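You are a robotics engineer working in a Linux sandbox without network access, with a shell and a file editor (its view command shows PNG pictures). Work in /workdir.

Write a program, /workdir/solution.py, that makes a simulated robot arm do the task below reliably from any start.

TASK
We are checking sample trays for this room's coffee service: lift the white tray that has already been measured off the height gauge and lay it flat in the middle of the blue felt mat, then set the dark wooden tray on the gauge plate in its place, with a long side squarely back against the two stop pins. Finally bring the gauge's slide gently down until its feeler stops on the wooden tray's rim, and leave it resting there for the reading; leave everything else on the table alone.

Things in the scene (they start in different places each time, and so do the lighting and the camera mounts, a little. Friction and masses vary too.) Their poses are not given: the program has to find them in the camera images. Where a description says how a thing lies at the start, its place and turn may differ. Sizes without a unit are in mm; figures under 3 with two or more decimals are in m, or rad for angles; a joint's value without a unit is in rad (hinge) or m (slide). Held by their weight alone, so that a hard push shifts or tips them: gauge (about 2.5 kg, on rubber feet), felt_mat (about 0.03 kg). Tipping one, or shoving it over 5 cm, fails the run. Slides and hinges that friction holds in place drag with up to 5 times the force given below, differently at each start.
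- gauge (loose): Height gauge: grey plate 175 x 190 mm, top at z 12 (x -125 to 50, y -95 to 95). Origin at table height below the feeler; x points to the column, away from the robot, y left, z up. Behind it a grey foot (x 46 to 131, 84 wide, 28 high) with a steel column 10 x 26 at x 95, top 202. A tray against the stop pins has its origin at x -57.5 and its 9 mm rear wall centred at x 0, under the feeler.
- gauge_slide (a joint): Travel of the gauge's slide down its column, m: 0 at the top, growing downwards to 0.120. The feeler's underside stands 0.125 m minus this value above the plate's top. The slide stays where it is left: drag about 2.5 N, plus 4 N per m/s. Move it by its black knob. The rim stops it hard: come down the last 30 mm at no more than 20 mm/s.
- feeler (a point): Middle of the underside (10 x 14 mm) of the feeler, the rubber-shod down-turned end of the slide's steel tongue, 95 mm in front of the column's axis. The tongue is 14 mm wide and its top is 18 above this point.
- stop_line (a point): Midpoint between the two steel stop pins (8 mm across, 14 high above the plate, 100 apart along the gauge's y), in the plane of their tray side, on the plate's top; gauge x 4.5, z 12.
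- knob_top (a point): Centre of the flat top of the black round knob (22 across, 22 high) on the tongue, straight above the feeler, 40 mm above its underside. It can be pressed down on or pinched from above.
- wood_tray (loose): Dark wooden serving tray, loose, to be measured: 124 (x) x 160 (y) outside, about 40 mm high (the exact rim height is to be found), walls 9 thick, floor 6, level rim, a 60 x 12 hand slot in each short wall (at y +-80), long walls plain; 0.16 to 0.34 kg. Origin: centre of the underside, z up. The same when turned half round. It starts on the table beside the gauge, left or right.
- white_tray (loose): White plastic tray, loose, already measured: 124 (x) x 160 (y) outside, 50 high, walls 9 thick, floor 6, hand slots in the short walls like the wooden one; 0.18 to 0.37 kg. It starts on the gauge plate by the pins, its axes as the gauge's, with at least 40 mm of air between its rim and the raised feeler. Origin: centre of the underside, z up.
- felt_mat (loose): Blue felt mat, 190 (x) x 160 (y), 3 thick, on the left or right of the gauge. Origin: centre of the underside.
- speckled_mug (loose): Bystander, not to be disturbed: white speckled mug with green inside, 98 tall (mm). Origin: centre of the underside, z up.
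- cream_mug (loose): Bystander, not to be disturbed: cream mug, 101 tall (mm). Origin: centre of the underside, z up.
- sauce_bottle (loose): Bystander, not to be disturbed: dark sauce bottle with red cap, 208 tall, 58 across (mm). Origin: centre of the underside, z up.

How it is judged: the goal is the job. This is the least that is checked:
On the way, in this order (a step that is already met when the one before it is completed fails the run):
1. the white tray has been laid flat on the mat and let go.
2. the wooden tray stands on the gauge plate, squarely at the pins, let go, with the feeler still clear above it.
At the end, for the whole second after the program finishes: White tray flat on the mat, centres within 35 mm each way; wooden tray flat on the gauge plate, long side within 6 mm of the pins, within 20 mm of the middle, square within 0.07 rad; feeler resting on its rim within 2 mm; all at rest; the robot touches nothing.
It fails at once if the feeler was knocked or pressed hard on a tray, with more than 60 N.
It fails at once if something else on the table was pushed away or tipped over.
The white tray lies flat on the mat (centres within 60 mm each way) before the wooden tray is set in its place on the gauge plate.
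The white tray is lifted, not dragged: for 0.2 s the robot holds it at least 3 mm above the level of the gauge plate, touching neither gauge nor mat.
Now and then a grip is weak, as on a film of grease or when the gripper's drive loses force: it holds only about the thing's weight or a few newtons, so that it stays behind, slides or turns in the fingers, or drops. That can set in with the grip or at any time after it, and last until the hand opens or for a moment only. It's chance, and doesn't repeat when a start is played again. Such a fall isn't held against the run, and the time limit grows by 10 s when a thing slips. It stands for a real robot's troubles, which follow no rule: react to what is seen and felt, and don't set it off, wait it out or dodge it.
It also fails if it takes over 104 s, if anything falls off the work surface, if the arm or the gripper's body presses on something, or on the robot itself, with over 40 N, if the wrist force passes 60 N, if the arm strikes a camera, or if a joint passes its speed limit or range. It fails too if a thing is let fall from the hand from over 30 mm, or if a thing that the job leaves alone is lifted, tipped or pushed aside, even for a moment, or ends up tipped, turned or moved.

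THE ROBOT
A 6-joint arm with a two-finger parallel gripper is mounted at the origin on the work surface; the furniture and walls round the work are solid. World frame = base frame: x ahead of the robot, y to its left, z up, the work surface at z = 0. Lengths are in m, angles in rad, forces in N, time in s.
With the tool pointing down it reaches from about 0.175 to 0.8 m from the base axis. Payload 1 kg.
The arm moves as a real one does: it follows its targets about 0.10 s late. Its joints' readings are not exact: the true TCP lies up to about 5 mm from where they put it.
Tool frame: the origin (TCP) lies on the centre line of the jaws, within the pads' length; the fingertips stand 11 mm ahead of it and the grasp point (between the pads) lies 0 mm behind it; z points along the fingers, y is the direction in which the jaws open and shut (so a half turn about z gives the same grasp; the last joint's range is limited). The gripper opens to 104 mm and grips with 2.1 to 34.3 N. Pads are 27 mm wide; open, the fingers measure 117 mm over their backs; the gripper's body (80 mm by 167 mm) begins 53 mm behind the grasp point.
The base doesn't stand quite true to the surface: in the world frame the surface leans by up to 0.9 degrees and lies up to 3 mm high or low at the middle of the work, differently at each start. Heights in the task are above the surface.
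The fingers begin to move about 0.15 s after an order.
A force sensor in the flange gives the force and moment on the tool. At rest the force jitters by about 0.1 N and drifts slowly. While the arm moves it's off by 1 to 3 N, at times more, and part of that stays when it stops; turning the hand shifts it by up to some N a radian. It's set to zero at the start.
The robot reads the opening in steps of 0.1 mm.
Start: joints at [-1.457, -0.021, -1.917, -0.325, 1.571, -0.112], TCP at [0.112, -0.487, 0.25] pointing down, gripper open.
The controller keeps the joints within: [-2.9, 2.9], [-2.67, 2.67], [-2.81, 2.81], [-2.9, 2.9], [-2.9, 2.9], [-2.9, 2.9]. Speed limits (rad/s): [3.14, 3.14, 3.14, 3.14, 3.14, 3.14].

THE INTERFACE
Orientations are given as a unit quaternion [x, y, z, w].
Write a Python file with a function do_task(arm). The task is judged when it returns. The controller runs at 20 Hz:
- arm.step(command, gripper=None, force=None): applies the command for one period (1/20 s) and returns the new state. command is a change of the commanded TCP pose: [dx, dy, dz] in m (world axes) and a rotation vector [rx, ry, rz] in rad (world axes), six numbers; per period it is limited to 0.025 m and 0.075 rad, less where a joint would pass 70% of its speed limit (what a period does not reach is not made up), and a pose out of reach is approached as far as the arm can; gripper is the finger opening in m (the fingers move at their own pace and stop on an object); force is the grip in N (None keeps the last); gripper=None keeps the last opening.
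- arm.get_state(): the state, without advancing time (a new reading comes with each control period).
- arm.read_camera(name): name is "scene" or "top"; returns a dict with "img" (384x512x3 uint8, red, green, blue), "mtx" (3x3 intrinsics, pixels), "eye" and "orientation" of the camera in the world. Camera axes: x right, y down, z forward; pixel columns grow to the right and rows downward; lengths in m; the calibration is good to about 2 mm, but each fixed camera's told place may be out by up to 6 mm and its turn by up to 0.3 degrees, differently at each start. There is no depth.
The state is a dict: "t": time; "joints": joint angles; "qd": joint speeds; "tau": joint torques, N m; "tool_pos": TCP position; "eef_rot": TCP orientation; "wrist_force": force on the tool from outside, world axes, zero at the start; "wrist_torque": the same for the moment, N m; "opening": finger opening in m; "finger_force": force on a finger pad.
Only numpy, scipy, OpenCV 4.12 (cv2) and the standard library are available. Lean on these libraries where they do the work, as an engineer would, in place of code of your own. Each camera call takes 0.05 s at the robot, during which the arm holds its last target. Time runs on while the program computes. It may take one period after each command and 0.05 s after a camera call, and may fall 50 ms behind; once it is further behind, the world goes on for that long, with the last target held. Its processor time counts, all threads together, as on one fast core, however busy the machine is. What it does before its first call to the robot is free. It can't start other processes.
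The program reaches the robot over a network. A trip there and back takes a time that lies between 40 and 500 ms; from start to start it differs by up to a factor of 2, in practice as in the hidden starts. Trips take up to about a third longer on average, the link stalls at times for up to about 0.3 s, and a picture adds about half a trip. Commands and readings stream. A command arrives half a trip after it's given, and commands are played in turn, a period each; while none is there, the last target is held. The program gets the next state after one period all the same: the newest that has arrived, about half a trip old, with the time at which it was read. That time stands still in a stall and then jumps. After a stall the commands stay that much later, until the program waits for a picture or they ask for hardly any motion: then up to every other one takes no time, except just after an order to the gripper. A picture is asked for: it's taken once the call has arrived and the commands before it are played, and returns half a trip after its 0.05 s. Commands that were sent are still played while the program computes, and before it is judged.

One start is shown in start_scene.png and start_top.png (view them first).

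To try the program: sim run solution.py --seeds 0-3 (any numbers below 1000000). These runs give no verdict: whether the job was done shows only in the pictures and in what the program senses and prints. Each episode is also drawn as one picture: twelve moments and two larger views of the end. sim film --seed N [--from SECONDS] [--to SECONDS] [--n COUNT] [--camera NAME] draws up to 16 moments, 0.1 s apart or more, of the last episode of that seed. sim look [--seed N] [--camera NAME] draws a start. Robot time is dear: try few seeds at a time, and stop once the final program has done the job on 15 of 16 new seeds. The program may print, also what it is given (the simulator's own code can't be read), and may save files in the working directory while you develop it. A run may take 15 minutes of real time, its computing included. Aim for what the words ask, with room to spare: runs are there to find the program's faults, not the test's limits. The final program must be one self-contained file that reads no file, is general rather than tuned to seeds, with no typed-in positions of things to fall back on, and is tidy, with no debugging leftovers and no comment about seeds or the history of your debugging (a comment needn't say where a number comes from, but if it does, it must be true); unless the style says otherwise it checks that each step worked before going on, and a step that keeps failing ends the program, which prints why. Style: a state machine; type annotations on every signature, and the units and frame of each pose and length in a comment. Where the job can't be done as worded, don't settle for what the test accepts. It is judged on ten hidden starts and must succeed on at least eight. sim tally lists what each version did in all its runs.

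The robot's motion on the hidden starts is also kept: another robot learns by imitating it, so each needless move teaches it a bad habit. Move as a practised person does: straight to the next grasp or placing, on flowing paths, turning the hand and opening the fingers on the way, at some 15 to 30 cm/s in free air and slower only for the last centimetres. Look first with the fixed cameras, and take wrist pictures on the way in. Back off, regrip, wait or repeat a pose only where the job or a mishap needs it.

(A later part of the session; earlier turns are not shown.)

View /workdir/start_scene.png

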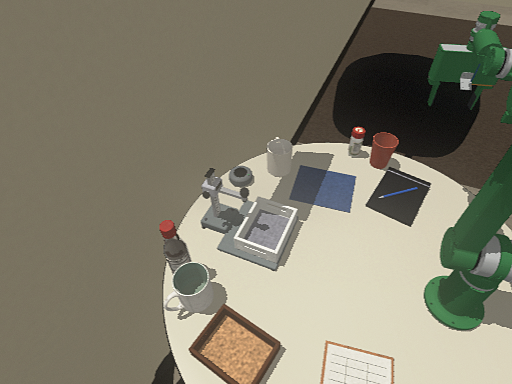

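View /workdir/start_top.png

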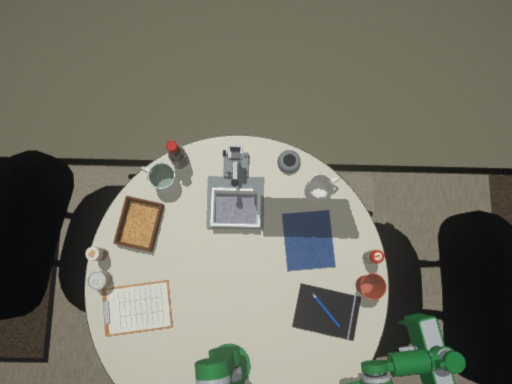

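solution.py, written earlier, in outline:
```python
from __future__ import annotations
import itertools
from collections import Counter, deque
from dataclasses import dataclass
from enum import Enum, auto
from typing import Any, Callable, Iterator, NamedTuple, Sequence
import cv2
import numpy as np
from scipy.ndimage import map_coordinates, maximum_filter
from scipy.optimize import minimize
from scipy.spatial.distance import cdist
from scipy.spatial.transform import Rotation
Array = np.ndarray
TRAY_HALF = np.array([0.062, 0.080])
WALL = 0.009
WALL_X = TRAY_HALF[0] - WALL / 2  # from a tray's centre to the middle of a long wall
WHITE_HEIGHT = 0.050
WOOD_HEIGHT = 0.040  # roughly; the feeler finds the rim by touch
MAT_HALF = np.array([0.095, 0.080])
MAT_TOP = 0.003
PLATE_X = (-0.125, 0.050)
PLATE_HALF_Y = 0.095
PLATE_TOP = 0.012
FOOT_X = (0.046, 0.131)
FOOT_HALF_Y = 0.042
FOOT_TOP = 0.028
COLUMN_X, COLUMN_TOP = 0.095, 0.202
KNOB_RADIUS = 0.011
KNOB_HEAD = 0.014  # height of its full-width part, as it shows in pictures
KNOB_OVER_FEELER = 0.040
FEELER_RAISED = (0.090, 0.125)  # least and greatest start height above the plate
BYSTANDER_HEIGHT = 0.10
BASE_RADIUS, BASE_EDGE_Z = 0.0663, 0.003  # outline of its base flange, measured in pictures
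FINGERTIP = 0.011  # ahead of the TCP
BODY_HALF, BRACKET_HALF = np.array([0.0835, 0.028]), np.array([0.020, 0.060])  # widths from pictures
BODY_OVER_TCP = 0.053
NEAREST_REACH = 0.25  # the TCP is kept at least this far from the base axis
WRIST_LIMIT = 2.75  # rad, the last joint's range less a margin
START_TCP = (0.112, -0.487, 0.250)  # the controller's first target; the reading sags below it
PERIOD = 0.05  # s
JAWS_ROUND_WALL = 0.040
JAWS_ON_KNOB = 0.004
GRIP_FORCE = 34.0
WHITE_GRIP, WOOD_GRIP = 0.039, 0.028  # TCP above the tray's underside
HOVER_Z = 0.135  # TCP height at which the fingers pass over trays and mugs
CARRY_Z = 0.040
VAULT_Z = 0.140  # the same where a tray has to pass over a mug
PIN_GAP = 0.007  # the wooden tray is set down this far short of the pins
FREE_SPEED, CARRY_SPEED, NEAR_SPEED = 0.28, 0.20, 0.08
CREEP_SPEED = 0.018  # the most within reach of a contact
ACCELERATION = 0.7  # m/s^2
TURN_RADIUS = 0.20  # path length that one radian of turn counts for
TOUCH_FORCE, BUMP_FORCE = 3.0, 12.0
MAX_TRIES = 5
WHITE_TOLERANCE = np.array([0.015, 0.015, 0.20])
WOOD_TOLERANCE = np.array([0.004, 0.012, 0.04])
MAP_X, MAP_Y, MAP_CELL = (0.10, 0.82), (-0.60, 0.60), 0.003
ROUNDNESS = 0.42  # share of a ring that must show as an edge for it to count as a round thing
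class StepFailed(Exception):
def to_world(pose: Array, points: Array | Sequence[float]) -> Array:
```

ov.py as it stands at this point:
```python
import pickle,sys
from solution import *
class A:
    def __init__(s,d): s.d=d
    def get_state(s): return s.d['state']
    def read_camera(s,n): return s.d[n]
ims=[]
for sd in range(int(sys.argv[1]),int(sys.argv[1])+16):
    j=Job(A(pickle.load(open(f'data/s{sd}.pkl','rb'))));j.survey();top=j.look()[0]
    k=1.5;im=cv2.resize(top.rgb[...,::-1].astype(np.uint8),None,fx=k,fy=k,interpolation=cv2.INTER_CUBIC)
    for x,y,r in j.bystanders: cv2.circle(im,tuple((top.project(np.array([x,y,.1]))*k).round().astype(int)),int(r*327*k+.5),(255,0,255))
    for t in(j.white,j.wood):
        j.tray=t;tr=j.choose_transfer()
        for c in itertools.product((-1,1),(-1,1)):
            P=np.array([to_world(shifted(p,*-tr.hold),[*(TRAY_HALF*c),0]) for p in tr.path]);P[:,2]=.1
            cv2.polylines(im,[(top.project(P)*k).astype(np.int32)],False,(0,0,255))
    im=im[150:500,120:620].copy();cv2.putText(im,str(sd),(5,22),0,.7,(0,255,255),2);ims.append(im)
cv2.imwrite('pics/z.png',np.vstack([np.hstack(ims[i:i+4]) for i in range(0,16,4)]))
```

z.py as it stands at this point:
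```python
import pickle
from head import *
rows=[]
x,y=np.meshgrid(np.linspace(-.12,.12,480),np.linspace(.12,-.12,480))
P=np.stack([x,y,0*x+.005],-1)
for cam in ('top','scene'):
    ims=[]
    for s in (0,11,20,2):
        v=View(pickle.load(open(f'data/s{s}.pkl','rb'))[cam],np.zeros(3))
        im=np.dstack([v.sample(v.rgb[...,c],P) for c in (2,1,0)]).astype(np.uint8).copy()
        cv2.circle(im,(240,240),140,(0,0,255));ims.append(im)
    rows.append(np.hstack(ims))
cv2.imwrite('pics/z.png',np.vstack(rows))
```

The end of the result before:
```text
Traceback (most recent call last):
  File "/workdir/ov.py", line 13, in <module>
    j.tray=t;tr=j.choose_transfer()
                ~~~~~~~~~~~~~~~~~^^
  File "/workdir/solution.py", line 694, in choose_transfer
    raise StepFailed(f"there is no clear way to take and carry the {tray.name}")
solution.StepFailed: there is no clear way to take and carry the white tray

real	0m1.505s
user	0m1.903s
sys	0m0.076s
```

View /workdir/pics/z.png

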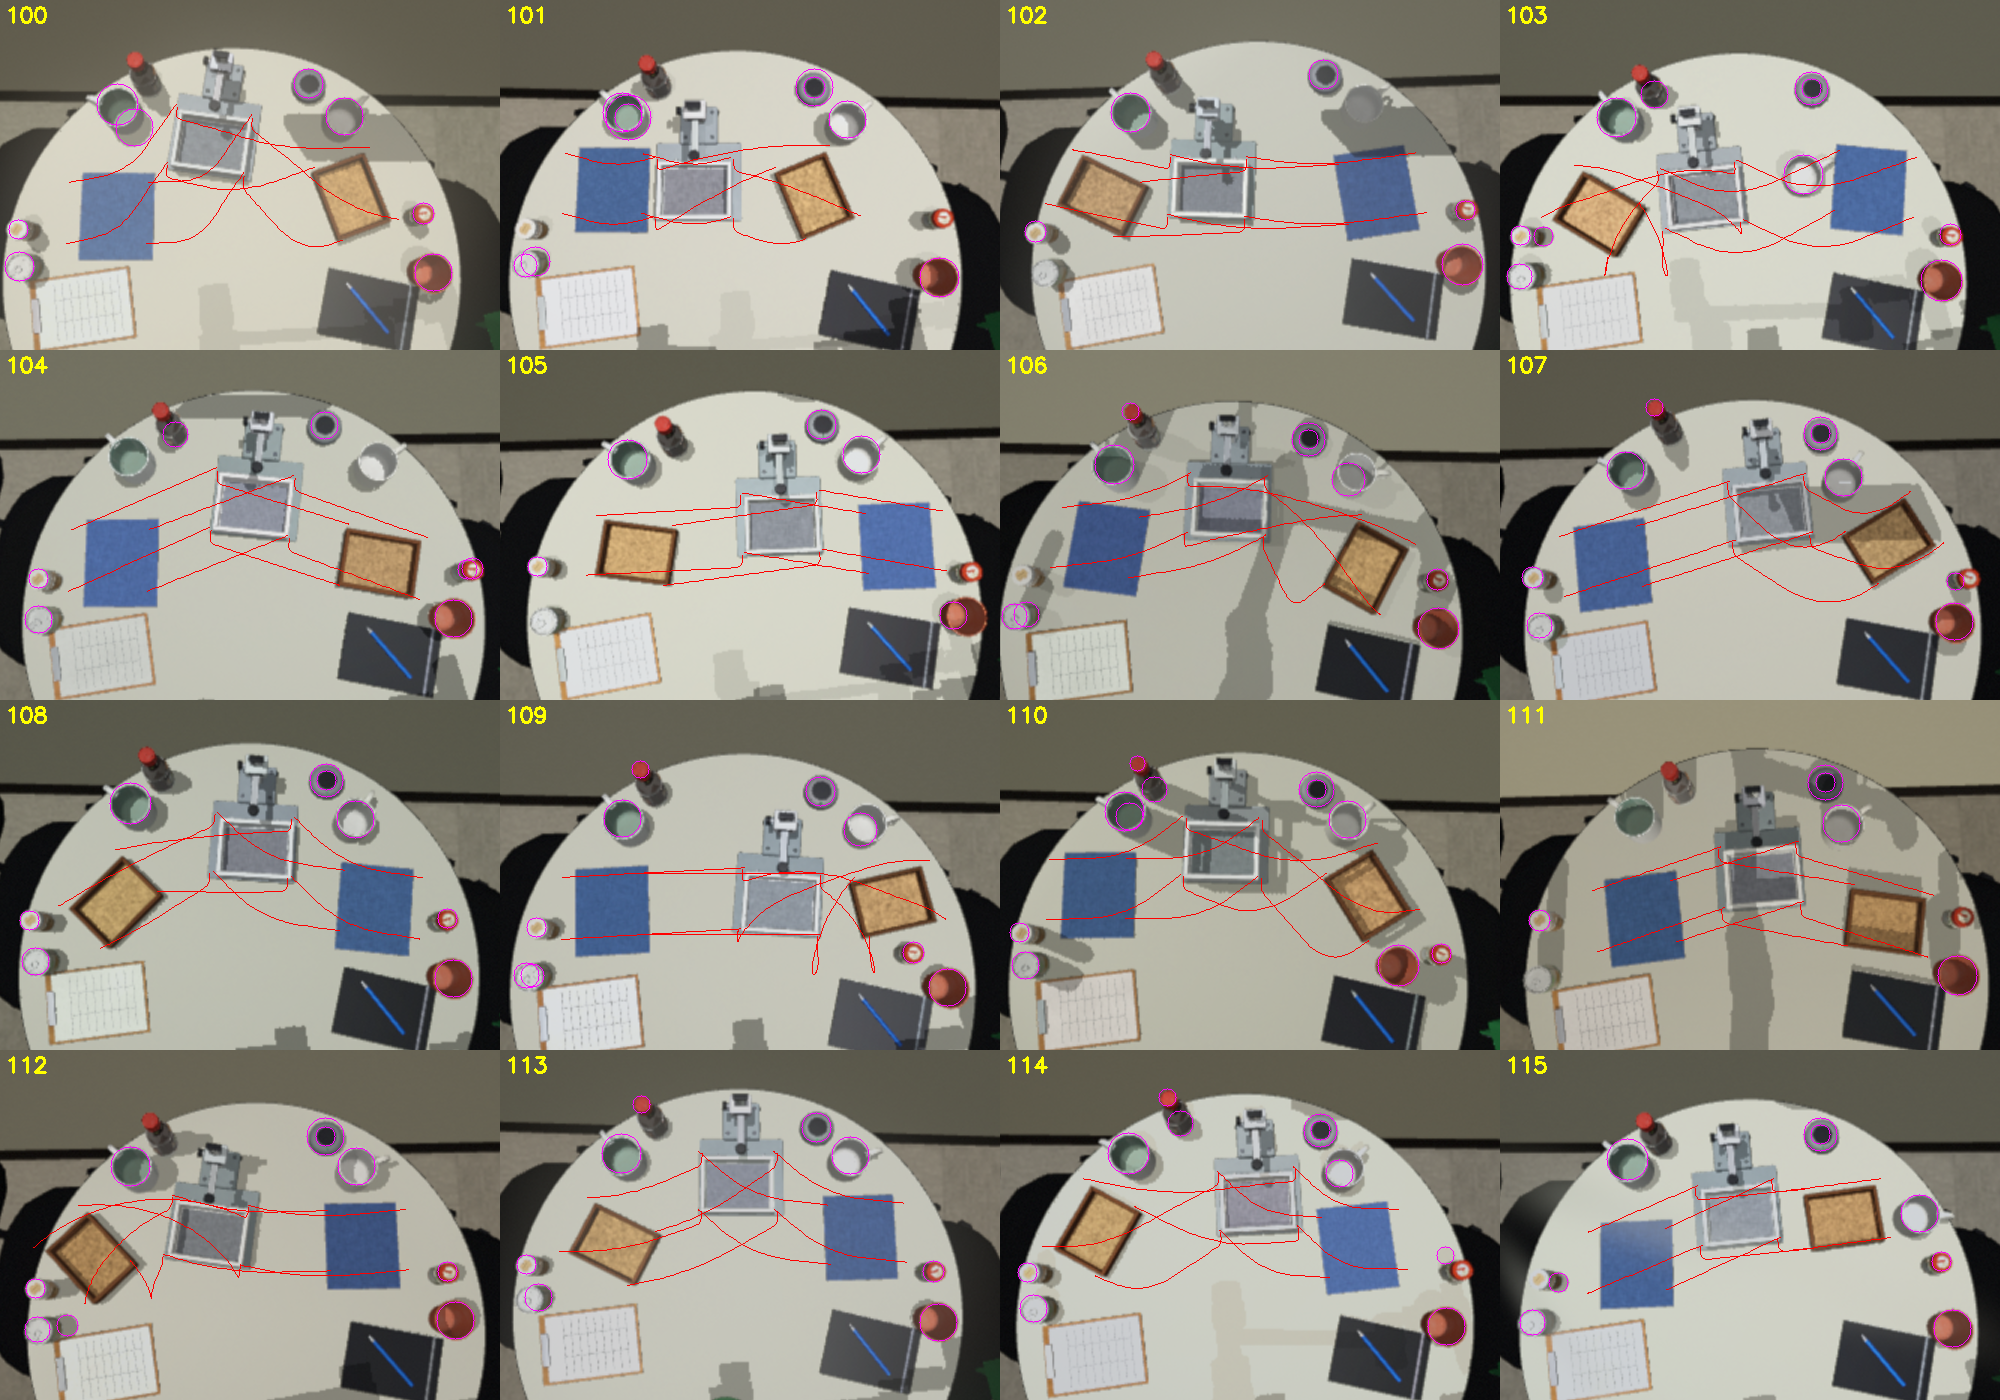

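```bash
cd /workdir; cat > ov2.py <<'E'
import pickle,sys,time,solution
from solution import *
ims=[]
for sd in list(range(24))+list(range(100,116)):
    top=View(pickle.load(open(f'data/s{sd}.pkl','rb'))['top'],np.zeros(3))
    k=1.2;im=cv2.resize(top.rgb[...,::-1].astype(np.uint8),None,fx=k,fy=k,interpolation=cv2.INTER_CUBIC)
    for th,c in((.42,(0,255,255)),(.5,(0,0,255)),(.58,(255,0,255))):
        solution.ROUNDNESS=th;t=time.process_time();B=find_bystanders(top);t=time.process_time()-t
        for x,y,r in B: cv2.circle(im,tuple((top.project(np.array([x,y,.1]))*k).round().astype(int)),int(r*327*k+.5),c)
    im=im[115:365,96:496].copy();cv2.putText(im,str(sd),(5,22),0,.7,(0,255,255),2);ims.append(im)
print(t)
cv2.imwrite('pics/z.png',np.vstack([np.hstack(ims[i:i+5]) for i in range(0,40,5)]))
E
python ov2.py
```

View /workdir/pics/z.png

```text
0.6580160559999939
```

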